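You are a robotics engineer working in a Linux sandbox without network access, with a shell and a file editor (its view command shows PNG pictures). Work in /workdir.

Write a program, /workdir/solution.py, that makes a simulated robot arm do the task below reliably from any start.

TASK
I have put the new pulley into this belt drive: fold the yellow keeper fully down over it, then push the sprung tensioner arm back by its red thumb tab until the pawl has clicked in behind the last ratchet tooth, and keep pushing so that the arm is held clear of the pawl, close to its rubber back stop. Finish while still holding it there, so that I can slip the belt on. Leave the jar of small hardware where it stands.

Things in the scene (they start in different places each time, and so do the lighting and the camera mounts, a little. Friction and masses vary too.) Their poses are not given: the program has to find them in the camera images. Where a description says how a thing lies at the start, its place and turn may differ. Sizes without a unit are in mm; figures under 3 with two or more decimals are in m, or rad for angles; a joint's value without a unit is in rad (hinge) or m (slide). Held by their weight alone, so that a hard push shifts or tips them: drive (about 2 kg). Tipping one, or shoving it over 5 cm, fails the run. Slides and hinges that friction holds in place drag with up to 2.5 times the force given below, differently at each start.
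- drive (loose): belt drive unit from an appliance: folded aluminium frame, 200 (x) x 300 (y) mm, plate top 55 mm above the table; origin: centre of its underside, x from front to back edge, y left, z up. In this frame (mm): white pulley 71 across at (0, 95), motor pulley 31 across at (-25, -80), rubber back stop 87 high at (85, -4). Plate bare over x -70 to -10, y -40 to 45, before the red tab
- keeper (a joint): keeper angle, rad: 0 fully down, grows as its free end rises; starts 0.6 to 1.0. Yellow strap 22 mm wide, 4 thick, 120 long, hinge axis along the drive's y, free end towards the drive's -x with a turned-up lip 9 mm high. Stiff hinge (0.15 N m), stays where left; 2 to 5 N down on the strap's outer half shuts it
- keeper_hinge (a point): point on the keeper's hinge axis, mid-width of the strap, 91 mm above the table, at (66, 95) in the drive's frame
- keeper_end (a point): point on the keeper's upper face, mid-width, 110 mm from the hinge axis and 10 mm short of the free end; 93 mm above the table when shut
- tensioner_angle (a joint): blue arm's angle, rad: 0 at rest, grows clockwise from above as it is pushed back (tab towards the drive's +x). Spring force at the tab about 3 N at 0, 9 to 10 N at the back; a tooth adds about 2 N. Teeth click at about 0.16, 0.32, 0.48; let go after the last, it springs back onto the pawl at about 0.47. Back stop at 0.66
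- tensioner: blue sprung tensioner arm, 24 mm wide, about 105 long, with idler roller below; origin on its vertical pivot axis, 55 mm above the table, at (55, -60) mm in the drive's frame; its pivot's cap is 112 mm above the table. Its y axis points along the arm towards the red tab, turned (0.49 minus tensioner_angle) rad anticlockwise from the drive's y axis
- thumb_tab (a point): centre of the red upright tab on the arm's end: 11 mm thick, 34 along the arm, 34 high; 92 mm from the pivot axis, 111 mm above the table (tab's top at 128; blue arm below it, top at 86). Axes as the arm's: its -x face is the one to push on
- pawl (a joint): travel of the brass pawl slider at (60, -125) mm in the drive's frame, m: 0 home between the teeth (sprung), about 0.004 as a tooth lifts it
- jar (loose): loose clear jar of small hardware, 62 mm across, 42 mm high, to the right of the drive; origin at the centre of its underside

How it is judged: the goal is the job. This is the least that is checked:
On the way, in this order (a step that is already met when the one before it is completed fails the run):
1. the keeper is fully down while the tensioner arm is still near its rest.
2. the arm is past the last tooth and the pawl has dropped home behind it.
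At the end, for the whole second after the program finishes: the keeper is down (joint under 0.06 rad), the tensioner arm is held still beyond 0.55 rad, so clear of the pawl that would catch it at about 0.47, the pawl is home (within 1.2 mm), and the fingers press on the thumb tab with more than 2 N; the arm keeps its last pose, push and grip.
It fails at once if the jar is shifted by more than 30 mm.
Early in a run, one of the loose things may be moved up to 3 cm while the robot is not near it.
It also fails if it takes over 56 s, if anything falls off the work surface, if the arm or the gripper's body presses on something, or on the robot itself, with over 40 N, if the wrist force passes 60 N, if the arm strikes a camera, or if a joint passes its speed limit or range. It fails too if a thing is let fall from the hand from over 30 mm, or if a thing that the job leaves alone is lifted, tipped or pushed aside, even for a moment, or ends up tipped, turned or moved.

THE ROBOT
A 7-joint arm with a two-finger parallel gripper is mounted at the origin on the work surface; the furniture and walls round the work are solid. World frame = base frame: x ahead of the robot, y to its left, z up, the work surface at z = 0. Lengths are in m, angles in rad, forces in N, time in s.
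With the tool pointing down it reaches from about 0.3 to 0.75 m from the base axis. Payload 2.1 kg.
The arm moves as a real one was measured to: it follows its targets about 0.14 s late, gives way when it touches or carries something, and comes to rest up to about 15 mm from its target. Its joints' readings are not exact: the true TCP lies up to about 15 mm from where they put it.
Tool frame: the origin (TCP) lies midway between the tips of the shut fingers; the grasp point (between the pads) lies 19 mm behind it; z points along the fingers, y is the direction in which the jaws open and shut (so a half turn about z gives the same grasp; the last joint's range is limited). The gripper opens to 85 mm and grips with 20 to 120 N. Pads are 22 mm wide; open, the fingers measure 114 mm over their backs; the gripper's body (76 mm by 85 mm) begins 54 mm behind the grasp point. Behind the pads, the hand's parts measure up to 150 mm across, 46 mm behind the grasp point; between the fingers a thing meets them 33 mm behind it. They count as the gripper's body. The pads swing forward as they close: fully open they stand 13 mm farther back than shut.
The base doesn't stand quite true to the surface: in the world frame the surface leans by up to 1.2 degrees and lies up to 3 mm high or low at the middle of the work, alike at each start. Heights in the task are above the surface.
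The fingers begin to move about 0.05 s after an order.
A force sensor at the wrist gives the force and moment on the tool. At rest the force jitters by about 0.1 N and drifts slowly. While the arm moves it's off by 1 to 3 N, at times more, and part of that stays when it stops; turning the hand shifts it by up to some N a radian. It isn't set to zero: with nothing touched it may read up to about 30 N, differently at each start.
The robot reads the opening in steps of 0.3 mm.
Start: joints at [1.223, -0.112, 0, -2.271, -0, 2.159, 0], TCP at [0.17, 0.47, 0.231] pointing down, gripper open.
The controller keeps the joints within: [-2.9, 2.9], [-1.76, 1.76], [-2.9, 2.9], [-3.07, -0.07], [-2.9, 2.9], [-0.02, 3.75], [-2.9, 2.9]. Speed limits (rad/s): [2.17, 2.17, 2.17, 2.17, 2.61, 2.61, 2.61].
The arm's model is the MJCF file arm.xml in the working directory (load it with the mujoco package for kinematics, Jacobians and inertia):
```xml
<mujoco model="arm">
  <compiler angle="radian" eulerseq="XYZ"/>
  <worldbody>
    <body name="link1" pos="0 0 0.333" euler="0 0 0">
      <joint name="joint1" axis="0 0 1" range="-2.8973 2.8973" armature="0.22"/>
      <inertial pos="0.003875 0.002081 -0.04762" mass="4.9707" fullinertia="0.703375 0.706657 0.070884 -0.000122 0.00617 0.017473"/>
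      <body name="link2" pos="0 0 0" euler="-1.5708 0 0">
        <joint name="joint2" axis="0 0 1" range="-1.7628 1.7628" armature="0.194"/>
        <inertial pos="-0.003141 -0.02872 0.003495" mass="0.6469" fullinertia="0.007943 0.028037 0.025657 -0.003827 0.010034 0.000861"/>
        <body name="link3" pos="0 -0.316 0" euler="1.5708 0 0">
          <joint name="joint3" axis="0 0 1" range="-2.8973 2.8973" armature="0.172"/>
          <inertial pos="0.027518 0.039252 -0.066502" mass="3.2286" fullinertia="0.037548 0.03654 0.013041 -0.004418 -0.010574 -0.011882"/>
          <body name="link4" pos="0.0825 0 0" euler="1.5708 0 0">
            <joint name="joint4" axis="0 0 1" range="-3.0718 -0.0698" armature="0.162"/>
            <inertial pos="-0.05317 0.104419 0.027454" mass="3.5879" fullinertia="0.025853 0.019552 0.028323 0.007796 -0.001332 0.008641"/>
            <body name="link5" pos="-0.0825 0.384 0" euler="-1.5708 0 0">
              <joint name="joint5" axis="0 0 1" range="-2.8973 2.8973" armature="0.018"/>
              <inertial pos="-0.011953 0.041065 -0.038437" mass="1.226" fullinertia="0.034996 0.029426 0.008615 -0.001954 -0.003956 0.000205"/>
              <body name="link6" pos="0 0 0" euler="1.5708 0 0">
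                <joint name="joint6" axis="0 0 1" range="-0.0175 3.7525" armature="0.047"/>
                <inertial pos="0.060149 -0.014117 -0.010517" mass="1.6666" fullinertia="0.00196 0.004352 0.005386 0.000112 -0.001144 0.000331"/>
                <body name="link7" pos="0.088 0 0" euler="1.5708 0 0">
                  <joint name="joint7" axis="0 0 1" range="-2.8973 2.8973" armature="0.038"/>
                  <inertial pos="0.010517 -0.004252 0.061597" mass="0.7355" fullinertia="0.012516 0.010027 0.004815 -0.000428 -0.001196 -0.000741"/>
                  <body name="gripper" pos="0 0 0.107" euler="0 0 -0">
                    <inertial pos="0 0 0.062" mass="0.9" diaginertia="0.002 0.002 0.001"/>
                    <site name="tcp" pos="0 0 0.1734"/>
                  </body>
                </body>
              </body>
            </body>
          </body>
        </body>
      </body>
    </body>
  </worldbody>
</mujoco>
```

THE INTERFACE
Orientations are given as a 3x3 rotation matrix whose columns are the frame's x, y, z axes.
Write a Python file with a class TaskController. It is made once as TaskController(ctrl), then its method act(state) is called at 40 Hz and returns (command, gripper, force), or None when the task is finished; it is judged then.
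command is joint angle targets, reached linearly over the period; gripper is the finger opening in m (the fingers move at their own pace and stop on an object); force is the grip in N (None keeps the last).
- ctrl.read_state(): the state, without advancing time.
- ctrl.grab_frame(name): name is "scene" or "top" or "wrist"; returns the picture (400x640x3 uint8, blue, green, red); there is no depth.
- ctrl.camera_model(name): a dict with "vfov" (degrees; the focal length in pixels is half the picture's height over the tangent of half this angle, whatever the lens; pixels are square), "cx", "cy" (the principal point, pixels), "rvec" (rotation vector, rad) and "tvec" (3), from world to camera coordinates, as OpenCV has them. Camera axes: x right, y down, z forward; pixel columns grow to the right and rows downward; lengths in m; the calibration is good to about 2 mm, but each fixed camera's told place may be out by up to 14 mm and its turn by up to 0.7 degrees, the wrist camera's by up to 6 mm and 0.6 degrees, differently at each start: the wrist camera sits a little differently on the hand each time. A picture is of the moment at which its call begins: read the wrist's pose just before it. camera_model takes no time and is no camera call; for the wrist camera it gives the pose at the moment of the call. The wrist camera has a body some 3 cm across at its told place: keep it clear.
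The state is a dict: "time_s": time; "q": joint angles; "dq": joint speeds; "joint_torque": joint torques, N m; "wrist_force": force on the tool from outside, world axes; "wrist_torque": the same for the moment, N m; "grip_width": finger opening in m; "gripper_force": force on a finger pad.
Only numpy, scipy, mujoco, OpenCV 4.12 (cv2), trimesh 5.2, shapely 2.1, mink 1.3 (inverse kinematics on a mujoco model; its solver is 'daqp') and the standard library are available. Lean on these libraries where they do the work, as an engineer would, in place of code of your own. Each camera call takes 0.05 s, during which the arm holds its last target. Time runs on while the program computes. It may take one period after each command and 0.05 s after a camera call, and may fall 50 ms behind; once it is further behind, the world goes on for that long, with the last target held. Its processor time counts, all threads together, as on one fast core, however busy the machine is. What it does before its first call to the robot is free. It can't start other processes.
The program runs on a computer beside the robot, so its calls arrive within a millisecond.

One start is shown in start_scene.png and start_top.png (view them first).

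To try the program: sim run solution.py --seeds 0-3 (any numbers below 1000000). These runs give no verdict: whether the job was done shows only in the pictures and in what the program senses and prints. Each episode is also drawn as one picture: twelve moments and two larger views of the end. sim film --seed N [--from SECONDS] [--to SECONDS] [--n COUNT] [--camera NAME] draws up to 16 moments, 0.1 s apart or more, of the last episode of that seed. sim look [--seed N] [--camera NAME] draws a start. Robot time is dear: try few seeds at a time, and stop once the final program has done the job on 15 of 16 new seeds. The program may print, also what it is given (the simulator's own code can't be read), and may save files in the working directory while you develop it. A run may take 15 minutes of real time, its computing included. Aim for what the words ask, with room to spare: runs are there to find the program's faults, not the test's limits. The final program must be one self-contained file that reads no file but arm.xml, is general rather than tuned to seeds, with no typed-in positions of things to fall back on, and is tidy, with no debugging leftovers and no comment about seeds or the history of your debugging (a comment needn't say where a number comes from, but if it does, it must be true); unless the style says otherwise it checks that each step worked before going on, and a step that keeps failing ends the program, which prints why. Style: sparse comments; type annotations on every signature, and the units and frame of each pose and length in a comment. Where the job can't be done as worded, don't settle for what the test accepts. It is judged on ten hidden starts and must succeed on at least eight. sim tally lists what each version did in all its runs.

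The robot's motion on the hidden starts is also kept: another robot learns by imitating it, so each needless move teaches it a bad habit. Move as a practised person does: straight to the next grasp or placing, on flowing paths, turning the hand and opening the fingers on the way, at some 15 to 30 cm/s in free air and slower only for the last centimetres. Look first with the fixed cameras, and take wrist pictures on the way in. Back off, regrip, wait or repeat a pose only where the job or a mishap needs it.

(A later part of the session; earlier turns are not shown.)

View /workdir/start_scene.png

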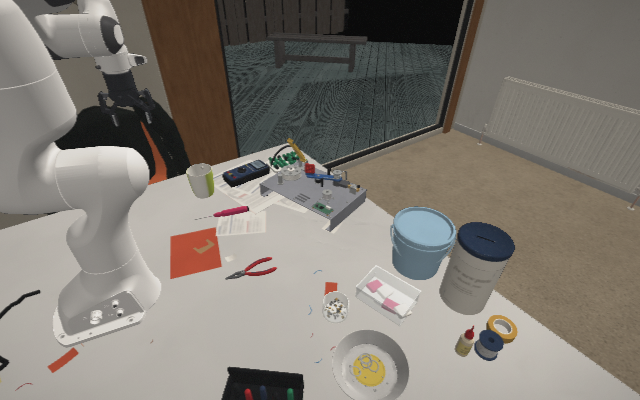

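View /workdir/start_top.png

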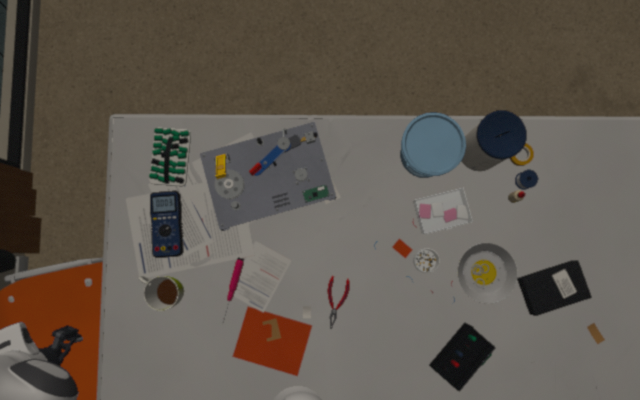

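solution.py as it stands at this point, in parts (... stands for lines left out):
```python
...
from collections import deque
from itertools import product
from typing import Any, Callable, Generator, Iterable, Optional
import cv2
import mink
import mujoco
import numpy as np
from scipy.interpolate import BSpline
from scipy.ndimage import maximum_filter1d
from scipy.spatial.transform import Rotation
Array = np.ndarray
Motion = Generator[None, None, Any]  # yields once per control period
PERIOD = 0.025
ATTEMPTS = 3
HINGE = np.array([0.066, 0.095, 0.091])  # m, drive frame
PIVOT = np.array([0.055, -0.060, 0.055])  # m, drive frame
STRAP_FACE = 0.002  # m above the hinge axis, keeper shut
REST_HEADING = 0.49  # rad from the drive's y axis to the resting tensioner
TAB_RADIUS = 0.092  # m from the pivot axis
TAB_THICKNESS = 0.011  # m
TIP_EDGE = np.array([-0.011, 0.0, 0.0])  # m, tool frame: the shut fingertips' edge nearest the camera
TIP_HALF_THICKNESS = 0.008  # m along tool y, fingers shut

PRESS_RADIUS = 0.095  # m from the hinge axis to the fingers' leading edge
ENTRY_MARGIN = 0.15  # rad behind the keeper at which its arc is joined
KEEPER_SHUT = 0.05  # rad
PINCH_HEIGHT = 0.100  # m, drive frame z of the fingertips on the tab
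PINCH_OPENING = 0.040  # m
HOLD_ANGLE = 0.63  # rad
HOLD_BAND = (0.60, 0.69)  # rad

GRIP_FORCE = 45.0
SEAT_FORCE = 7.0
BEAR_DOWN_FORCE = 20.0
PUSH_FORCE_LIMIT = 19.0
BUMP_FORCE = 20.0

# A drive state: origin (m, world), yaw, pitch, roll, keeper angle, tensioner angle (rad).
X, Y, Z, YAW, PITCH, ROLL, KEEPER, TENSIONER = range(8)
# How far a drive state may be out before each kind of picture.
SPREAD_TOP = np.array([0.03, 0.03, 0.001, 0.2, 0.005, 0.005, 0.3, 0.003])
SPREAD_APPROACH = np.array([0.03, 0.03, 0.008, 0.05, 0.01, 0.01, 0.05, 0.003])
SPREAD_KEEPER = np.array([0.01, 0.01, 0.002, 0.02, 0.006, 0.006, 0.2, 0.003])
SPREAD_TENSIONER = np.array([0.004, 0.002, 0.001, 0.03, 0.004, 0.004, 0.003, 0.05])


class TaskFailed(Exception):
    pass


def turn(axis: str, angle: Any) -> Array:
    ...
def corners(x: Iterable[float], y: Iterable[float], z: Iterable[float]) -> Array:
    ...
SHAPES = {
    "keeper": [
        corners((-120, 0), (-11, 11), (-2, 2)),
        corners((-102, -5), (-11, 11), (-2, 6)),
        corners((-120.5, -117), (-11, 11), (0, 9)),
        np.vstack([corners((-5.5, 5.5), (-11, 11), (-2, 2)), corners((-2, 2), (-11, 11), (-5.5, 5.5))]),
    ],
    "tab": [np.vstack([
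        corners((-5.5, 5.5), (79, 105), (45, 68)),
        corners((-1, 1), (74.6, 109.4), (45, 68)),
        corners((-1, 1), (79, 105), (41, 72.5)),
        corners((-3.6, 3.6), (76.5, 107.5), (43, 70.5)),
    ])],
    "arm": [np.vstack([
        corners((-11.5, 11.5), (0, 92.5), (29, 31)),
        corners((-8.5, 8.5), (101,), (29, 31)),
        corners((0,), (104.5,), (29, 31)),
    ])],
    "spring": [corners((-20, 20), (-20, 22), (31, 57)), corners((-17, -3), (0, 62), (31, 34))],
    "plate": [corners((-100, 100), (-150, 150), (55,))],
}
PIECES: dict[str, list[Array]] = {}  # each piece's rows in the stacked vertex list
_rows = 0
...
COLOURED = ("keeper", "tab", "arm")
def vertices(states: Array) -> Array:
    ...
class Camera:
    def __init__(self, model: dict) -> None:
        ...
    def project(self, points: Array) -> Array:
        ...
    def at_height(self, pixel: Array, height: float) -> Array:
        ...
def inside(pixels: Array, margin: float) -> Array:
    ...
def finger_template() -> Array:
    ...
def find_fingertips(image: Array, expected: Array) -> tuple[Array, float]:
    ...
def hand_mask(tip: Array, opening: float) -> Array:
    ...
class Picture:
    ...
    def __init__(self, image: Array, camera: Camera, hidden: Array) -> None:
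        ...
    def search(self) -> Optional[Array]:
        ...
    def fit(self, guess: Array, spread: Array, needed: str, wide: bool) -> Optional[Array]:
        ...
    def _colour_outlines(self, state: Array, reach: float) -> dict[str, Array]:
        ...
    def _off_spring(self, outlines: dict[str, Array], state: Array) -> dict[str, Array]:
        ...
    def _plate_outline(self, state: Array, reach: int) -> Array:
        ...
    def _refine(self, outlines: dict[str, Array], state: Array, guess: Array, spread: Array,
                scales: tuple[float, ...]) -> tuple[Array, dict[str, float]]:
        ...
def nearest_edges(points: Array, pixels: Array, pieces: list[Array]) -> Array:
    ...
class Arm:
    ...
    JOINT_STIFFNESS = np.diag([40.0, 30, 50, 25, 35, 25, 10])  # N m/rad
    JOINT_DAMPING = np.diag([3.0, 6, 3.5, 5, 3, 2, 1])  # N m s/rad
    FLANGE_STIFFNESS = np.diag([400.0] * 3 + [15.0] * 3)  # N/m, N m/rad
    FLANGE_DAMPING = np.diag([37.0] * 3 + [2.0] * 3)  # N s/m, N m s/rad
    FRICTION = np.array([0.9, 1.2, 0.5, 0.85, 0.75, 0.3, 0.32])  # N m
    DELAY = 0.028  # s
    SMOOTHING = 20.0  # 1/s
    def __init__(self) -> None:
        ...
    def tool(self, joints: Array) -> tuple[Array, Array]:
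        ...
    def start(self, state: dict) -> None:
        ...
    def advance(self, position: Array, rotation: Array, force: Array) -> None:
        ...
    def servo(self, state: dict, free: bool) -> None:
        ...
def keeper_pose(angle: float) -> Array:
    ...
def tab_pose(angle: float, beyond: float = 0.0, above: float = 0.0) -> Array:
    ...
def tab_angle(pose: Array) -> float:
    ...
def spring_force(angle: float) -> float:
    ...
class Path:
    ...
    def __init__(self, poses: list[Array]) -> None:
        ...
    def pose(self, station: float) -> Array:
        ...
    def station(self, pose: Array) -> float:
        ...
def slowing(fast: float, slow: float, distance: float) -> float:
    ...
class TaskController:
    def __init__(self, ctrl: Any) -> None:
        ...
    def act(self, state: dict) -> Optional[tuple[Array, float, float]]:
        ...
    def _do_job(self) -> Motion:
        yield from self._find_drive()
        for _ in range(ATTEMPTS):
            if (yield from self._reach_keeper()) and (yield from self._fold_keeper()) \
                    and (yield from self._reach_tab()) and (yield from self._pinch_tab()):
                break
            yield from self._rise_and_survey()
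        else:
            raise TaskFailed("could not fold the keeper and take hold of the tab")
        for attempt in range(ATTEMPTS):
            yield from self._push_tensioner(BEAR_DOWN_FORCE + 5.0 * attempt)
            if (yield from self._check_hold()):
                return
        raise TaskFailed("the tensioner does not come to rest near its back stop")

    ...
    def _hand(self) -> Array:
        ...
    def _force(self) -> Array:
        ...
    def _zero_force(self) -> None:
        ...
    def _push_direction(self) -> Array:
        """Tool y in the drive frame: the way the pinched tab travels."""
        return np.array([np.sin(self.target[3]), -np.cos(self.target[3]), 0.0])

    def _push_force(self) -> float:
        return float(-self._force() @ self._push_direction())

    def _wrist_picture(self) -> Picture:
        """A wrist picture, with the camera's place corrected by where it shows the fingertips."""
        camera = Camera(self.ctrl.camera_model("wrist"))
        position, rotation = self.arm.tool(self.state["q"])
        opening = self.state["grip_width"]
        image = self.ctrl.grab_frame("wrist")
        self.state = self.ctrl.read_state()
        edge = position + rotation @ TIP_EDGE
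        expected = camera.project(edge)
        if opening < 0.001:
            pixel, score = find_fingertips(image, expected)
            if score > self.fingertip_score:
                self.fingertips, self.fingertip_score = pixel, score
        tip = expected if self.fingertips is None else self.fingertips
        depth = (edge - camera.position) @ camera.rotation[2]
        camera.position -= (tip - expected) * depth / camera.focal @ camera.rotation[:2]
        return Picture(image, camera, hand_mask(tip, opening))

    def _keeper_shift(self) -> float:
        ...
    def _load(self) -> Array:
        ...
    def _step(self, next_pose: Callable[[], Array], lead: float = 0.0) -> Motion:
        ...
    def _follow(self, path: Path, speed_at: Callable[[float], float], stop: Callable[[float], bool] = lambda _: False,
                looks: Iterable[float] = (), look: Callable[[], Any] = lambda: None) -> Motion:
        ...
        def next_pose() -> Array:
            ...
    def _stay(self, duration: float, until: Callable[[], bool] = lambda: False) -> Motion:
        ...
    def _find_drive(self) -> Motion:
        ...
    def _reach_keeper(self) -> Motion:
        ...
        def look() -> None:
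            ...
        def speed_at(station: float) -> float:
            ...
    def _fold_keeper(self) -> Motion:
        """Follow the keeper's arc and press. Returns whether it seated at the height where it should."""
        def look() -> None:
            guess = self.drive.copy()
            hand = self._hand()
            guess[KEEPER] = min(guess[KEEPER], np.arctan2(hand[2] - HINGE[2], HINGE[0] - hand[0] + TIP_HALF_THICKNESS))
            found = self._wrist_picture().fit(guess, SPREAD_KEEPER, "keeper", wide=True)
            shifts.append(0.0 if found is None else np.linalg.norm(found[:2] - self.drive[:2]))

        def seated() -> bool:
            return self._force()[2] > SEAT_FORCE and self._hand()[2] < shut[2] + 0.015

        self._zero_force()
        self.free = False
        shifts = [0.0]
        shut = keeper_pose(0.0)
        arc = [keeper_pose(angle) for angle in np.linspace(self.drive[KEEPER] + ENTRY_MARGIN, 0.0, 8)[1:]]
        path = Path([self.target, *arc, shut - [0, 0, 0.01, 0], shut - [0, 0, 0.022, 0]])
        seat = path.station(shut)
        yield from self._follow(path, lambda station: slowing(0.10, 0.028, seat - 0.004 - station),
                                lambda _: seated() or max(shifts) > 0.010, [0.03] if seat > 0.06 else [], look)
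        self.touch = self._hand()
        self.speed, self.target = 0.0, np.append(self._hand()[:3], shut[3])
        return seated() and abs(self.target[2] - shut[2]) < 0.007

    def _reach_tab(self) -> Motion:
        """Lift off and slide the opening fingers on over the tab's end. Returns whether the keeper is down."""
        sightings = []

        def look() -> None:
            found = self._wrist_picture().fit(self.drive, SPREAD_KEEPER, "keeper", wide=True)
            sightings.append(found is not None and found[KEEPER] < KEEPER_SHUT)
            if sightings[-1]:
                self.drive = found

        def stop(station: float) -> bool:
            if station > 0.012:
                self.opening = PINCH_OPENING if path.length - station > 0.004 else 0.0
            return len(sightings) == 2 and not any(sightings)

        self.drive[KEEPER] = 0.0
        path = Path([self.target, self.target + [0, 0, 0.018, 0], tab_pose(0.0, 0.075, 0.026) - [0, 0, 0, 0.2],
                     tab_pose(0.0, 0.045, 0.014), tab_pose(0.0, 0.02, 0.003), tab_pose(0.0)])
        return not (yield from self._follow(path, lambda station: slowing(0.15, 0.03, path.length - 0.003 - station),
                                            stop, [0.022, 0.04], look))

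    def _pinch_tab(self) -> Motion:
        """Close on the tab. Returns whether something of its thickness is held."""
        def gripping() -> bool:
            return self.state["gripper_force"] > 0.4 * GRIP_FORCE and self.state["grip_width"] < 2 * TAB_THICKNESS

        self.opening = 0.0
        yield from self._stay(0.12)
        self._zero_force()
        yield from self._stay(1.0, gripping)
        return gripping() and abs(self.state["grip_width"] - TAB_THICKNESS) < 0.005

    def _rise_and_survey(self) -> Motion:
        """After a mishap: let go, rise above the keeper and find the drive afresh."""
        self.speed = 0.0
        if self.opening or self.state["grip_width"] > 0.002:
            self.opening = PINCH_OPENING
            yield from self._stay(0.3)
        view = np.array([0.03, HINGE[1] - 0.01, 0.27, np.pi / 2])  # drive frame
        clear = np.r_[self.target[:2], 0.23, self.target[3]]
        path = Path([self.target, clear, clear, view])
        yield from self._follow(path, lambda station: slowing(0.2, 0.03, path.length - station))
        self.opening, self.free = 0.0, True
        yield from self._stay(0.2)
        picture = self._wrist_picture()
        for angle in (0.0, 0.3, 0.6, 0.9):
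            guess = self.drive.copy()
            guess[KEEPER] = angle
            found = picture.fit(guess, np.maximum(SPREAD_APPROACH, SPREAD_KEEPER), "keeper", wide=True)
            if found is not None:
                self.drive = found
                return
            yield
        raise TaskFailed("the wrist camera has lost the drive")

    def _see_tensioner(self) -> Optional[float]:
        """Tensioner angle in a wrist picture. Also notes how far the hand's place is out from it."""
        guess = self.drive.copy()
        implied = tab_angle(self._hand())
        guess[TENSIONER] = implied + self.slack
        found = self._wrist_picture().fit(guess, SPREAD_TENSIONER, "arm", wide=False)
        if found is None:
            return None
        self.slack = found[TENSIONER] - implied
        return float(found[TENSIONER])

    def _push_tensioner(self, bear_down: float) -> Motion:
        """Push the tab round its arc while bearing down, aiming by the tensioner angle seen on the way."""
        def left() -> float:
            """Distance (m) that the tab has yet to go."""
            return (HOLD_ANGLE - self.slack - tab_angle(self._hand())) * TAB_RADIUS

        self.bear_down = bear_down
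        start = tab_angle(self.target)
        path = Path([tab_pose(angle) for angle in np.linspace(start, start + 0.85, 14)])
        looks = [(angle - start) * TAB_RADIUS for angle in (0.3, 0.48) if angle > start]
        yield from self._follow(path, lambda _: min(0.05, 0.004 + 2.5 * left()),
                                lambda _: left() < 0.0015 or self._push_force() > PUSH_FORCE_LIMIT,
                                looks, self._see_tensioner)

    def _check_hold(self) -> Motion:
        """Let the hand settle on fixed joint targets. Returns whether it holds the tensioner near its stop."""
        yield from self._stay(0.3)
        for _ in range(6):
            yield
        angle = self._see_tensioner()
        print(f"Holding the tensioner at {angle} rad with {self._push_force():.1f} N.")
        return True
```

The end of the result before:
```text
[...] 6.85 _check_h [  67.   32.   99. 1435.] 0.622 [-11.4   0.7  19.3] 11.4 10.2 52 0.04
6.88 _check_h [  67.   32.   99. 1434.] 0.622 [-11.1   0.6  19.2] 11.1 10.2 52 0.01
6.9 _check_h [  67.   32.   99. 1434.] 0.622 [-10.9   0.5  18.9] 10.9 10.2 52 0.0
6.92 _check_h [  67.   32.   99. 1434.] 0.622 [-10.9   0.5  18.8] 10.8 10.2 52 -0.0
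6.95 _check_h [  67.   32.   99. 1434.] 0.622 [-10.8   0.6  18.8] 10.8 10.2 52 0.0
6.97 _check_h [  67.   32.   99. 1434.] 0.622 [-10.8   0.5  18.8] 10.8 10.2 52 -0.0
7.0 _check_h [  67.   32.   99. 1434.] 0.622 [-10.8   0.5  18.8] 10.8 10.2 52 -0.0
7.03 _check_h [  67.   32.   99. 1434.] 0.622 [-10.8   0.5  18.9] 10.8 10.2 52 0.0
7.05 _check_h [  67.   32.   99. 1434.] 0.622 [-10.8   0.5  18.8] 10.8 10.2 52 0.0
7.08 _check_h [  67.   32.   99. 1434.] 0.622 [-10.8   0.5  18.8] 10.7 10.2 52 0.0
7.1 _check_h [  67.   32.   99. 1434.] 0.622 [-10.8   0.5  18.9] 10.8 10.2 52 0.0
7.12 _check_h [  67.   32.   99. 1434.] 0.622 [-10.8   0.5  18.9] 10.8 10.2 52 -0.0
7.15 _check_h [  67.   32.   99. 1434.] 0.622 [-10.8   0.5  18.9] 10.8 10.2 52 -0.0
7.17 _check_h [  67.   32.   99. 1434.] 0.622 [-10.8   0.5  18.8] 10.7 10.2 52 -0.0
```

```bash
cd /workdir; python - <<'E'
s=open('solution.py').read()
def rep(a,b):
    global s
    assert s.count(a)==1,a
    s=s.replace(a,b)
rep("HOLD_BAND = (0.60, 0.69)  # rad\n","HOLD_AT_LEAST = 0.60  # rad\n")
rep("PUSH_FORCE_LIMIT = 19.0\n","PUSH_FORCE_LIMIT = 18.0\nSNAG_FORCE = 8.0\n")
rep("[0.004, 0.002, 0.001, 0.03,","[0.003, 0.003, 0.001, 0.03,")
rep('''        for attempt in range(ATTEMPTS):
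            yield from self._push_tensioner(BEAR_DOWN_FORCE + 5.0 * attempt)
            if (yield from self._check_hold()):
                return
        raise TaskFailed("the tensioner does not come to rest near its back stop")
''','''        self.bear_down = BEAR_DOWN_FORCE
        for _ in range(ATTEMPTS):
            yield from self._push_tensioner()
            if (yield from self._check_hold()):
                return
        raise TaskFailed("the tensioner is not seen to be held near its back stop")
''')
rep('''        yield from self._follow(path, lambda station: slowing(0.10, 0.028, seat - 0.004 - station),
                                lambda _: seated() or max(shifts) > 0.010, [0.03] if seat > 0.06 else [], look)
        self.touch = self._hand()
''','''        yield from self._follow(path, lambda station: slowing(0.10, 0.028, seat - 0.004 - station),
                                lambda _: seated() or max(shifts) > 0.010 or abs(self._force()[1]) > SNAG_FORCE,
                                [0.03] if seat > 0.06 else [], look)
''')
rep('''Returns whether the keeper is down."""''','''

        Returns whether they got there, with the keeper seen to be down.
        """''')
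rep("tab's end. \n","tab's end.\n")
rep('''            return len(sightings) == 2 and not any(sightings)
''','''            snagged = station > 0.025 and np.linalg.norm(self._force()) > SNAG_FORCE
            return snagged or (len(sightings) == 2 and not any(sightings))
''')
rep('''        path = Path([self.target, self.target + [0, 0, 0.018, 0], tab_pose(0.0, 0.075, 0.026) - [0, 0, 0, 0.2],
                     tab_pose(0.0, 0.045, 0.014), tab_pose(0.0, 0.02, 0.003), tab_pose(0.0)])
''','''        poses = np.array([self.target, self.target + [0, 0, 0.018, 0], tab_pose(0.0, 0.075, 0.026),
                          tab_pose(0.0, 0.045, 0.014), tab_pose(0.0, 0.02, 0.003), tab_pose(0.0)])
        poses[:, 3] = np.interp([0, 0.05, 0.3, 0.65, 0.92, 1], [0, 1], poses[[0, -1], 3])
        path = Path(list(poses))
''')
a=s.index("    def _pinch_tab"); b=s.index("    def _rise_and_survey")
s=s[:a]+'''    def _pinch_tab(self) -> Motion:
        """Close on the tab. Returns whether it is held."""
        self.opening = 0.0
        yield from self._stay(0.12)
        self._zero_force()
        yield from self._stay(0.8, self._holding_tab)
        return self._holding_tab()

'''+s[b:]
rep('''    def _wrist_picture(self)''','''    def _holding_tab(self) -> bool:
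        return self.state["gripper_force"] > 0.4 * GRIP_FORCE and abs(self.state["grip_width"] - TAB_THICKNESS) < 0.004

    def _wrist_picture(self)''')
a=s.index("    def _see_tensioner")
s=s[:a]+'''    def _see_tensioner(self) -> Optional[float]:
        """Tensioner angle in a wrist picture. Also corrects the aim, and bears down harder if the drive has slid."""
        guess = self.drive.copy()
        implied = tab_angle(self._hand())
        guess[TENSIONER] = implied + self.slack
        found = self._wrist_picture().fit(guess, SPREAD_TENSIONER, "arm", wide=False)
        if found is None:
            return None
        if np.linalg.norm(found[:2] - self.drive[:2]) > 0.005:
            self.drive = found
            self.bear_down = min(self.bear_down + 8.0, 1.5 * BEAR_DOWN_FORCE)
        else:
            self.slack = found[TENSIONER] - implied
        return float(found[TENSIONER])

    def _push_tensioner(self) -> Motion:
        """Push the tab round its arc while bearing down, aiming by the tensioner angle seen on the way."""
        def left() -> float:
            """Distance (m) that the tab has yet to go."""
            return (HOLD_ANGLE - self.slack - tab_angle(self._hand())) * TAB_RADIUS

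        start = tab_angle(self.target)
        path = Path([tab_pose(angle) for angle in np.linspace(start, HOLD_ANGLE + 0.2, 14)])
        looks = [(angle - start) * TAB_RADIUS for angle in (0.3, 0.46) if angle > start]
        yield from self._follow(path, lambda _: min(0.05, 0.004 + 2.5 * left()),
                                lambda _: left() < 0.0015 or self._push_force() > PUSH_FORCE_LIMIT,
                                looks, self._see_tensioner)

    def _check_hold(self) -> Motion:
        """Let the hand settle on fixed joint targets. Returns whether it holds the tensioner near its stop."""
        yield from self._stay(0.3)
        for _ in range(4):
            yield
        if not self._holding_tab():
            raise TaskFailed("the tab has slipped from the fingers")
        angle, force = self._see_tensioner(), self._push_force()
        if angle is None or angle < HOLD_AT_LEAST or force < 3.0:
            return False
        print(f"Keeper down; holding the tensioner at {angle:.2f} rad with {force:.0f} N.")
        return True
'''
open('solution.py','w').write(s)
E
cat solution.py hooks.py > dev.py; sim run dev.py --seeds 2-7
```

```text
seed 2: ran (5.5 s)
  peaks (forces smoothed over 0.04 s; joint_speed as a share of its limit): {'wrist_N': 14.75, 'joint_speed': 0.3}
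  printed:
    id -0_-2_-10
    0.00 True ([490, 0, 0, 29, 0, 1, 853, 0], 'k77:1.00 t27:1.00 a19:1.00 p264:0.95') 0.015 
      0.00 _reach_keeper hand [-305.6, 479.3, 231.1, 1193.4] F [0.0, 0.0, 0.0] 0.0854
    2.02 True ([501, 10, 2, 26, -9, 16, 846, -2], 'k146:0.88 t90:0.93 p118:1.00') 0.016 
    2.25 True ([501, 10, 2, 28, -14, 18, 849, -3], 'k114:0.89 t125:0.98 a135:1.00 p126:0.98') 0.017 
    2.50 True ([501, 10, 3, 28, -15, 16, 848, -4], 'k138:0.89 t144:0.99 a79:1.00 p118:0.92') 0.019 
    2.80 True ([501, 10, 3, 28, -17, 16, 849, -5], 'k144:0.85 t83:0.96 a85:1.00 p99:0.96') 0.016 
      2.88 _fold_keeper hand [26.9, 94.7, 178.8, 1570.0] F [-0.3, -0.1, -0.3] 0.0
    3.20 True ([501, 9, 3, 27, -18, 16, 792, -5], 'k157:0.91 t98:0.98 a141:0.99 p104:0.90') 0.016 
      4.15 _reach_tab hand [-18.0, 93.9, 95.4, 1569.8] F [-2.5, -3.0, 11.7] -0.0
    Giving up: the hand ran into something.
      4.20  hand [-17.6, 93.9, 96.3, 1569.7] F [-4.3, -2.7, 7.2] -0.0
    tips [252. 282.] 0.98 q7 min -1.49
seed 3: ran (5.15 s, 0.07 s of it while the program computed)
  peaks (forces smoothed over 0.04 s; joint_speed as a share of its limit): {'wrist_N': 15.93, 'joint_speed': 0.46}
  printed:
    id 3_0_0
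    0.00 True ([460, 68, 0, 328, 0, 0, 662, 0], 'k91:1.00 t26:1.00 a19:1.00 p264:0.99') 0.014 
      0.00 _reach_keeper hand [-144.1, 473.9, 231.6, 893.6] F [0.0, 0.0, 0.0] 0.0854
    1.65 True ([490, 75, 9, 327, -2, 14, 604, 0], 'k121:0.98 p108:0.97') 0.016 
    1.88 True ([490, 75, 8, 323, -25, 15, 640, -2], 'k134:0.93 t139:0.98 a88:0.83 p123:0.95') 0.020 
    2.12 True ([491, 75, 8, 324, -31, 15, 649, -3], 'k158:0.91 t153:0.97 a138:1.00 p121:0.93') 0.016 
    2.42 True ([491, 74, 8, 324, -31, 15, 648, -4], 'k158:0.87 t90:0.98 a128:0.99 p95:0.93') 0.016 
      2.50 _fold_keeper hand [12.5, 95.1, 168.8, 1570.0] F [-0.3, -0.1, -0.2] 0.0
    2.83 True ([491, 73, 9, 324, -33, 14, 610, -5], 'k133:0.91 t112:0.93 a123:0.99 p93:0.85') 0.020 
      3.73 _reach_tab hand [-21.3, 95.8, 90.8, 1569.8] F [-6.8, 0.1, 15.4] 0.0
    Giving up: the hand ran into something.
      3.77  hand [-21.1, 95.9, 91.6, 1570.2] F [-5.2, -1.2, 6.8] 0.0
    tips [248. 273.] 0.93 q7 min -1.59
seed 4: ran (8.52 s)
  peaks (forces smoothed over 0.04 s; joint_speed as a share of its limit): {'wrist_N': 22.15, 'joint_speed': 0.52}
  printed:
    id -8_-1_-2
    0.00 True ([459, 26, -1, -303, 0, 0, 860, 0], 'k76:1.00 t29:1.00 a23:1.00 p264:0.97') 0.017 
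      0.00 _reach_keeper hand [-408.0, 337.3, 231.6, 1525.4] F [0.0, 0.0, 0.0] 0.0854
    2.00 True ([478, 27, 1, -290, -9, 23, 846, -2], 'k138:0.90 t103:0.99 p121:1.00') 0.016 
    2.20 True ([479, 26, 0, -288, -13, 25, 852, -3], 'k111:0.84 t125:0.98 a117:1.00 p127:0.98') 0.016 
    2.48 True ([497, 17, 1, -287, -15, 25, 851, -4], 'k130:0.85 t148:0.97 a103:1.00 p118:0.97') 0.015 
    2.88 True ([497, 17, 1, -286, -16, 23, 851, -6], 'k136:0.88 t83:0.96 a154:0.99 p93:0.97') 0.016 
      2.95 _fold_keeper hand [26.5, 94.9, 179.3, 1570.0] F [-0.3, 0.3, -0.7] 0.0
    3.27 True ([497, 16, 1, -288, -17, 23, 790, -6], 'k109:0.94 t98:0.95 a117:0.97 p93:0.86') 0.016 
      4.15 _reach_tab hand [-17.5, 94.8, 97.3, 1570.3] F [-1.0, -2.5, 9.3] -0.0
    4.45 True ([496, 16, 2, -289, -15, 24, 23, -7], 'k128:0.76 t151:0.89 a138:0.74 p43:0.70') 0.019 
    4.58 True ([496, 17, 1, -290, -12, 26, 30, -8], 'k125:0.78 t137:0.91 a83:0.98 p62:0.94') 0.019 
      5.17 _pinch_tab hand [9.6, 25.0, 101.2, 2052.7] F [0.6, 0.0, -0.8] 0.0305
      5.33 _push_tensioner hand [10.6, 22.2, 100.7, 2059.5] F [-2.5, -0.4, 3.2] 0.0102
    5.95 True ([496, 16, 0, -286, -13, 26, 30, 260], 't50:1.00 a57:0.98 p59:0.98') 0.008 implied 0.286
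    6.25 True ([496, 16, 0, -287, -13, 26, 30, 422], 't50:1.00 a57:1.00 p60:0.98') 0.007 implied 0.452
      6.78 _check_hold hand [66.8, 32.5, 99.7, 1443.5] F [-10.6, 2.8, 19.2] 0.0102
    7.17 True ([496, 15, -1, -278, -15, 23, 28, 629], 'k116:0.83 t49:1.00 a56:0.96 p33:0.76') 0.010 implied 0.626
    Keeper down; holding the tensioner at 0.63 rad with 10 N.
      7.17  hand [67.6, 32.4, 99.7, 1434.0] F [-9.9, 2.8, 18.9] 0.0102
    tips [251. 263.] 0.95 q7 min -1.85
seed 5: ran (8.47 s)
  peaks (forces smoothed over 0.04 s; joint_speed as a share of its limit): {'wrist_N': 21.63, 'joint_speed': 0.43}
  printed:
    id 2_-8_-2
    0.00 True ([561, 3, 0, 44, 1, 1, 643, 0], 'k87:1.00 t28:1.00 a19:1.00 p264:1.00') 0.016 
      0.00 _reach_keeper hand [-369.4, 484.0, 231.2, 1177.9] F [0.0, 0.0, 0.0] 0.0854
    2.15 True ([569, 9, 5, 49, -11, 14, 618, -2], 'k122:0.98 t54:1.00 p112:1.00') 0.012 
    2.38 True ([570, 9, 4, 50, -19, 15, 626, -4], 'k137:0.95 t135:0.98 a137:0.81 p124:0.98') 0.016 
    2.62 True ([570, 8, 5, 51, -21, 14, 629, -5], 'k159:0.94 t156:0.97 a141:1.00 p107:0.95') 0.020 
    2.92 True ([570, 8, 5, 52, -21, 15, 629, -7], 'k153:0.90 t90:0.97 a154:0.72 p92:0.92') 0.020 
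      3.00 _fold_keeper hand [11.0, 95.4, 166.7, 1570.1] F [0.2, -0.2, -0.0] 0.0
    3.33 True ([570, 8, 6, 50, -21, 13, 562, -8], 'k132:0.95 t112:0.94 a147:0.72 p88:0.84') 0.016 
      4.08 _reach_tab hand [-21.2, 94.6, 94.4, 1570.5] F [-3.4, -1.1, 9.3] -0.0
    4.38 True ([544, 20, 5, 47, -19, 17, 3, -8], 'k150:0.66 t138:0.98 a91:0.97 p50:0.84') 0.018 
    4.50 True ([544, 20, 4, 48, -18, 20, 2, -9], 'k89:0.85 t127:0.98 a102:0.98 p57:0.98') 0.017 
      5.12 _pinch_tab hand [10.4, 23.9, 101.4, 2053.2] F [-0.5, -0.1, -0.2] 0.0305
      5.28 _push_tensioner hand [11.5, 21.9, 100.9, 2060.5] F [0.1, -0.4, -1.3] 0.0102
    5.90 True ([544, 20, 3, 51, -18, 20, 2, 263], 't46:1.00 a57:1.00 p57:0.96') 0.006 implied 0.294
    6.20 True ([544, 20, 3, 51, -18, 20, 2, 427], 't46:1.00 a57:0.98 p58:0.98') 0.006 implied 0.458
      6.72 _check_hold hand [67.1, 32.9, 99.7, 1446.5] F [-8.6, 3.1, 19.5] 0.0102
    7.12 True ([543, 19, 5, 54, -18, 21, 2, 634], 'k139:0.73 t47:1.00 a57:0.95 p25:0.96') 0.011 implied 0.628
    Keeper down; holding the tensioner at 0.63 rad with 9 N.
      7.12  hand [67.9, 32.8, 99.7, 1436.9] F [-8.2, 3.1, 18.6] 0.0102
    tips [254. 256.] 0.96 q7 min -2.22
seed 6: ran (9.12 s, 0.15 s of it while the program computed)
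  peaks (forces smoothed over 0.04 s; joint_speed as a share of its limit): {'wrist_N': 22.47, 'joint_speed': 0.52}
  printed:
    id -4_9_1
    0.00 True ([528, 57, 0, 69, 0, -1, 1021, 0], 'k67:0.84 t26:1.00 a21:0.86 p264:1.00') 0.016 
      0.00 _reach_keeper hand [-328.2, 436.1, 231.8, 1153.3] F [0.0, 0.0, 0.0] 0.0854
    2.00 True ([539, 69, 11, 60, -15, 19, 992, -3], 'k125:0.92 t81:1.00 p118:1.00') 0.016 
    2.23 True ([541, 65, 9, 64, -23, 20, 999, -4], 'k153:0.92 t126:0.99 a123:1.00 p123:0.98') 0.016 
    2.50 True ([541, 64, 9, 64, -25, 20, 1001, -4], 'k123:0.90 t144:0.99 a145:1.00 p116:0.94') 0.016 
    2.77 True ([564, 61, 10, 64, -25, 18, 1000, -5], 'k144:0.94 t82:1.00 a135:0.99 p118:0.94') 0.016 
      2.90 _fold_keeper hand [28.7, 98.0, 185.2, 1570.8] F [-2.7, 0.2, 0.1] 0.0
    3.27 True ([564, 61, 10, 64, -25, 19, 940, -6], 'k120:0.93 t93:0.98 a138:0.99 p105:0.95') 0.020 
      4.53 _reach_tab hand [-21.2, 95.2, 89.9, 1570.8] F [-4.3, -2.1, 11.8] -0.0
    4.83 True ([564, 60, 11, 63, -28, 19, 14, -7], 'k133:0.79 t109:0.82 a98:0.67 p33:0.97') 0.016 
    4.95 True ([564, 60, 11, 59, -23, 20, 21, -8], 'k135:0.88 t141:0.89 a86:0.97 p68:0.66') 0.018 
      5.60 _pinch_tab hand [10.5, 23.9, 101.1, 2053.8] F [0.1, -0.7, -0.5] 0.0305
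      5.75 _push_tensioner hand [12.3, 22.0, 100.9, 2060.0] F [2.0, 0.5, -2.1] 0.0102
    6.38 True ([563, 59, 9, 64, -24, 21, 21, 261], 't50:1.00 a73:1.00 p61:0.97') 0.008 implied 0.289
    6.67 True ([563, 59, 9, 62, -24, 20, 21, 424], 't49:1.00 a73:1.00 p59:0.98') 0.008 implied 0.449
      7.22 _check_hold hand [66.6, 32.2, 99.5, 1438.7] F [-10.0, 2.3, 20.0] 0.0102
    7.62 True ([561, 58, 9, 68, -24, 18, 20, 637], 'k103:0.89 t49:1.00 a73:0.97 p27:0.89') 0.012 implied 0.623
    Keeper down; holding the tensioner at 0.64 rad with 10 N.
      7.62  hand [67.3, 32.1, 99.5, 1429.6] F [-9.4, 2.4, 19.8] 0.0102
    tips [253. 277.] 0.96 q7 min -2.16
seed 7: ran (10.82 s)
  peaks (forces smoothed over 0.04 s; joint_speed as a share of its limit): {'wrist_N': 22.02, 'joint_speed': 0.53}
  printed:
    id 2_-7_1
    0.00 True ([464, 86, 0, -15, 0, 0, 727, 0], 'k92:1.00 t29:1.00 a23:1.00 p264:0.99') 0.016 
      0.00 _reach_keeper hand [-299.1, 379.5, 231.7, 1236.8] F [0.0, 0.0, 0.0] 0.0854
    1.73 True ([475, 98, 8, -20, -9, 24, 720, -2], 'k111:0.94 t96:0.98 p119:0.99') 0.016 
    1.95 True ([473, 95, 7, -18, -14, 25, 725, -4], 'k127:0.94 t133:0.98 a118:1.00 p128:0.96') 0.016 
    2.20 True ([473, 93, 7, -17, -16, 24, 727, -5], 'k149:0.91 t153:0.97 a146:1.00 p118:0.93') 0.020 
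    2.50 True ([473, 93, 7, -19, -16, 23, 725, -6], 'k153:0.86 t88:0.98 a130:0.99 p93:0.94') 0.020 
      2.58 _fold_keeper hand [17.1, 95.2, 171.8, 1570.0] F [-0.1, -0.3, 0.0] 0.0
    2.90 True ([459, 85, 7, -17, -18, 24, 726, -7], 'k129:0.96 t106:0.97 a127:0.78 p86:0.80') 0.016 
      2.90 _rise_and_survey hand [-2.4, 94.3, 144.6, 1571.3] F [-0.3, -0.3, -0.3] 0.0
    4.17 True ([459, 87, 6, -19, -15, 24, 653, -7], 'k125:0.95 t115:0.99 a65:1.00 p134:0.99') 0.016 
      4.17 _reach_keeper hand [34.4, 88.0, 270.0, 1570.6] F [-0.3, -0.5, 0.0] 0.0
    4.55 True ([459, 86, 6, -18, -14, 23, 655, -7], 'k135:0.93 t129:0.99 a73:1.00 p133:0.95') 0.016 
    4.83 True ([459, 86, 7, -18, -14, 25, 656, -8], 'k155:0.90 t156:0.99 a129:0.99 p120:0.92') 0.020 
    5.10 True ([459, 85, 7, -18, -15, 24, 656, -8], 'k155:0.86 t90:0.97 a132:0.99 p94:0.91') 0.016 
      5.17 _fold_keeper hand [12.4, 94.1, 168.6, 1569.0] F [0.1, -0.3, -0.4] 0.0
    5.50 True ([459, 85, 7, -19, -15, 23, 596, -9], 'k131:0.94 t112:0.96 a130:1.00 p94:0.81') 0.020 
      6.38 _reach_tab hand [-20.6, 94.9, 91.8, 1569.7] F [-4.0, -2.5, 11.7] -0.0
    6.67 True ([459, 85, 8, -20, -18, 24, 12, -10], 'k132:0.79 t108:0.81 a90:0.67 p33:0.97') 0.015 
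    6.80 True ([459, 85, 8, -21, -14, 22, 11, -11], 'k159:0.82 t141:0.89 a83:0.95 p63:0.71') 0.015 
      7.42 _pinch_tab hand [9.5, 25.3, 101.6, 2052.7] F [-0.6, 0.0, -0.5] 0.0305
      7.58 _push_tensioner hand [11.5, 23.2, 101.5, 2059.4] F [1.6, 2.8, -2.5] 0.0102
    8.20 True ([458, 83, 6, -17, -15, 24, 11, 255], 't60:1.00 a75:1.00 p62:0.98') 0.006 implied 0.290
    8.50 True ([458, 83, 6, -19, -15, 23, 11, 419], 't59:1.00 a56:1.00 p60:0.98') 0.005 implied 0.452
      9.05 _check_hold hand [67.4, 33.6, 100.4, 1437.1] F [-9.0, 2.0, 19.8] 0.0102
    9.47 True ([457, 83, 7, -16, -16, 22, 11, 634], 'k113:0.89 t60:1.00 a57:0.96 p34:0.71') 0.012 implied 0.630
    Keeper down; holding the tensioner at 0.63 rad with 9 N.
      9.47  hand [68.1, 33.5, 100.4, 1428.0] F [-8.7, 2.0, 19.4] 0.0102
    tips [243. 274.] 0.95 q7 min -1.88
seed 2 drawn, picture: /workdir/pics/film_15_2.png
seed 3 drawn, picture: /workdir/pics/film_15_3.png
seed 4 drawn, picture: /workdir/pics/film_15_4.png
seed 5 drawn, picture: /workdir/pics/film_15_5.png
seed 6 drawn, picture: /workdir/pics/film_15_6.png
seed 7 drawn, picture: /workdir/pics/film_15_7.png
6 run
```

```bash
cd /workdir; cat > t2.py <<'E'
import pickle,numpy as np,sys
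np.set_printoptions(suppress=True,precision=1,linewidth=200)
log,pics=pickle.load(open(f'd/r_{sys.argv[1]}.pkl','rb'))
for l in log:
    if float(sys.argv[2])<l['t']<float(sys.argv[3]): print(round(l['t'],2),l['ph'][:8],(l['hand']*1e3)[:3],(l['tgt']*1e3)[:3],l['F'])
E
python t2.py 2_-8_-2 3.1 4.3; echo; python t2.py 3_0_0 3.5 4; sim film --seed 5 --from 3.2 --to 4.3 --n 12 --camera wrist
```

```text
3.12 _fold_ke [  6.3  94.9 158.2] [ -1.1  95.  148.8] [-0.2  0.1  0.5]
3.15 _fold_ke [  5.1  94.6 156.3] [ -2.6  95.  146.8] [-0.2 -0.3  0.4]
3.17 _fold_ke [  3.8  94.3 154.4] [ -4.   95.  144.8] [-0.2 -0.5  0.5]
3.2 _fold_ke [  2.4  94.1 152.5] [ -5.4  95.  142.7] [ 0.1 -0.5  0.7]
3.23 _fold_ke [  1.   93.8 150.5] [ -6.8  95.  140.6] [ 0.1 -0.2  0.7]
3.25 _fold_ke [ -0.4  93.6 148.4] [ -8.1  95.  138.5] [-0.4 -0.   0.8]
3.27 _fold_ke [ -1.7  93.6 146.4] [ -9.3  95.  136.3] [-1.1  0.4  1.7]
3.3 _fold_ke [ -2.9  93.7 144.6] [-11.6  95.  131.8] [-1.2  0.2  3. ]
3.38 _fold_ke [ -6.5  93.7 139. ] [-13.6  95.  127.3] [-1.3 -0.4  3.3]
3.4 _fold_ke [ -7.6  93.7 137.2] [-14.5  95.  125. ] [-1.  -0.6  2.1]
3.42 _fold_ke [ -8.7  93.7 135.4] [-15.4  95.  122.6] [-0.5 -0.5  1.3]
3.45 _fold_ke [ -9.6  93.8 133.6] [-16.2  95.  120.2] [-0.6 -0.7  1.8]
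3.48 _fold_ke [-10.5  93.8 131.7] [-16.9  95.  117.9] [-0.6 -0.7  1.9]
3.5 _fold_ke [-11.5  93.8 129.7] [-17.6  95.  115.4] [-0.3 -0.7  1.6]
3.52 _fold_ke [-12.4  93.8 127.5] [-18.2  95.  113. ] [-0.  -0.6  1.5]
3.55 _fold_ke [-13.3  93.8 125.3] [-18.8  95.  110.6] [ 0.2 -0.9  1.8]
3.58 _fold_ke [-14.3  93.9 122.9] [-19.2  95.  108.3] [ 0.2 -0.8  1.3]
3.6 _fold_ke [-15.5  94.2 120.3] [-19.6  95.  106.1] [-0.4  0.1  0.4]
3.62 _fold_ke [-16.7  94.4 117.5] [-19.9  95.  104.2] [-1.   0.3  0. ]
3.65 _fold_ke [-17.5  94.6 114.9] [-20.1  95.  102.4] [-1.3 -0.1  0.8]
3.67 _fold_ke [-18.1  94.6 112.5] [-20.3  95.  100.8] [-1.6 -0.3  1.9]
3.7 _fold_ke [-18.9  94.6 110.3] [-20.4  95.   99.4] [-1.7 -0.4  2.2]
3.73 _fold_ke [-19.4  94.6 108.2] [-20.5  95.   98.3] [-1.4 -0.5  1.9]
3.75 _fold_ke [-19.8  94.6 106.4] [-20.6  95.   97.3] [-1.6 -0.9  1.8]
3.77 _fold_ke [-20.1  94.6 104.8] [-20.7  95.   96.5] [-1.7 -1.1  2. ]
3.8 _fold_ke [-20.4  94.6 103.4] [-20.7  95.   95.8] [-1.6 -1.   1.9]
3.83 _fold_ke [-20.6  94.6 102.2] [-20.7  95.   95.1] [-1.8 -0.9  1.8]
3.85 _fold_ke [-20.7  94.6 101.2] [-20.8  95.   94.4] [-2.  -0.9  1.8]
3.88 _fold_ke [-20.9  94.6 100.3] [-20.8  95.   93.7] [-1.9 -0.8  2. ]
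3.9 _fold_ke [-21.   94.6  99.4] [-20.8  95.   93. ] [-1.8 -0.4  2. ]
3.92 _fold_ke [-21.   94.6  98.7] [-20.9  95.   92.3] [-2.  -0.5  2. ]
3.95 _fold_ke [-21.1  94.6  97.9] [-20.9  95.   91.6] [-2.2 -0.7  2.2]
3.98 _fold_ke [-21.2  94.6  97.2] [-20.9  95.   90.9] [-2.1 -0.7  2.5]
4.0 _fold_ke [-21.2  94.6  96.5] [-20.9  95.   90.2] [-1.8 -0.8  2.5]
4.03 _fold_ke [-21.3  94.6  95.7] [-20.9  95.   89.5] [-1.6 -0.8  2.5]
4.05 _fold_ke [-21.3  94.6  95. ] [-20.9  95.   88.8] [-1.5 -0.8  2.7]
4.08 _reach_t [-21.2  94.6  94.4] [-21.2  94.6  94.7] [-3.4 -1.1  9.3]
4.1 _reach_t [-21.1  94.7  94.3] [-21.2  94.6  95.5] [-6.5 -2.  15.3]
4.12 _reach_t [-21.   94.7  95.2] [-21.2  94.6  96.6] [-4.3 -1.2  5.3]
4.15 _reach_t [-21.2  94.8  96.2] [-21.2  94.6  98.1] [-1.1 -0.1 -1.6]
4.17 _reach_t [-20.8  95.   97.4] [-21.2  94.5 100. ] [-0.8 -0.1  1. ]
4.2 _reach_t [-20.4  95.1  98.3] [-21.3  94.4 102.2] [-0.3 -0.   0.6]
4.22 _reach_t [-20.3  95.   99. ] [-21.3  94.1 104.8] [-0.3  0.1  0.1]
4.25 _reach_t [-20.4  94.9  99.8] [-21.4  93.7 107.8] [-0.1  0.3 -0.2]
4.28 _reach_t [-20.6  94.8 100.6] [-21.5  92.9 111.1] [-0.4  0.6 -0.5]

3.52 _fold_ke [-21.3  95.8  95.8] [-20.9  95.   90. ] [-1.8  1.3  2. ]
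3.55 _fold_ke [-21.3  95.8  95.2] [-20.9  95.   89.3] [-1.9  1.7  2.1]
3.58 _fold_ke [-21.4  95.8  94.5] [-20.9  95.   88.6] [-2.1  2.   2.2]
3.6 _fold_ke [-21.4  95.8  93.8] [-21.   95.   87.9] [-2.1  1.9  2.2]
3.62 _fold_ke [-21.4  95.8  93.1] [-21.   95.   87.2] [-2.1  1.7  1.9]
3.65 _fold_ke [-21.4  95.7  92.5] [-21.   95.   86.5] [-2.1  1.4  1.8]
3.67 _fold_ke [-21.4  95.7  91.8] [-21.   95.   85.8] [-2.2  1.4  1.9]
3.7 _fold_ke [-21.4  95.6  91.1] [-21.   95.   85.1] [-3.6  1.6  6.2]
3.73 _reach_t [-21.3  95.8  90.8] [-21.3  95.8  91.2] [-6.8  0.1 15.4]
3.75 _reach_t [-21.2  95.8  90.9] [-21.3  95.8  91.2] [-8.8 -1.1 18.1]
3.77  [-21.1  95.9  91.6] [-21.3  95.8  91.2] [-5.2 -1.2  6.8]
picture: /workdir/pics/part_0_5.png
```

View /workdir/pics/part_0_5.png

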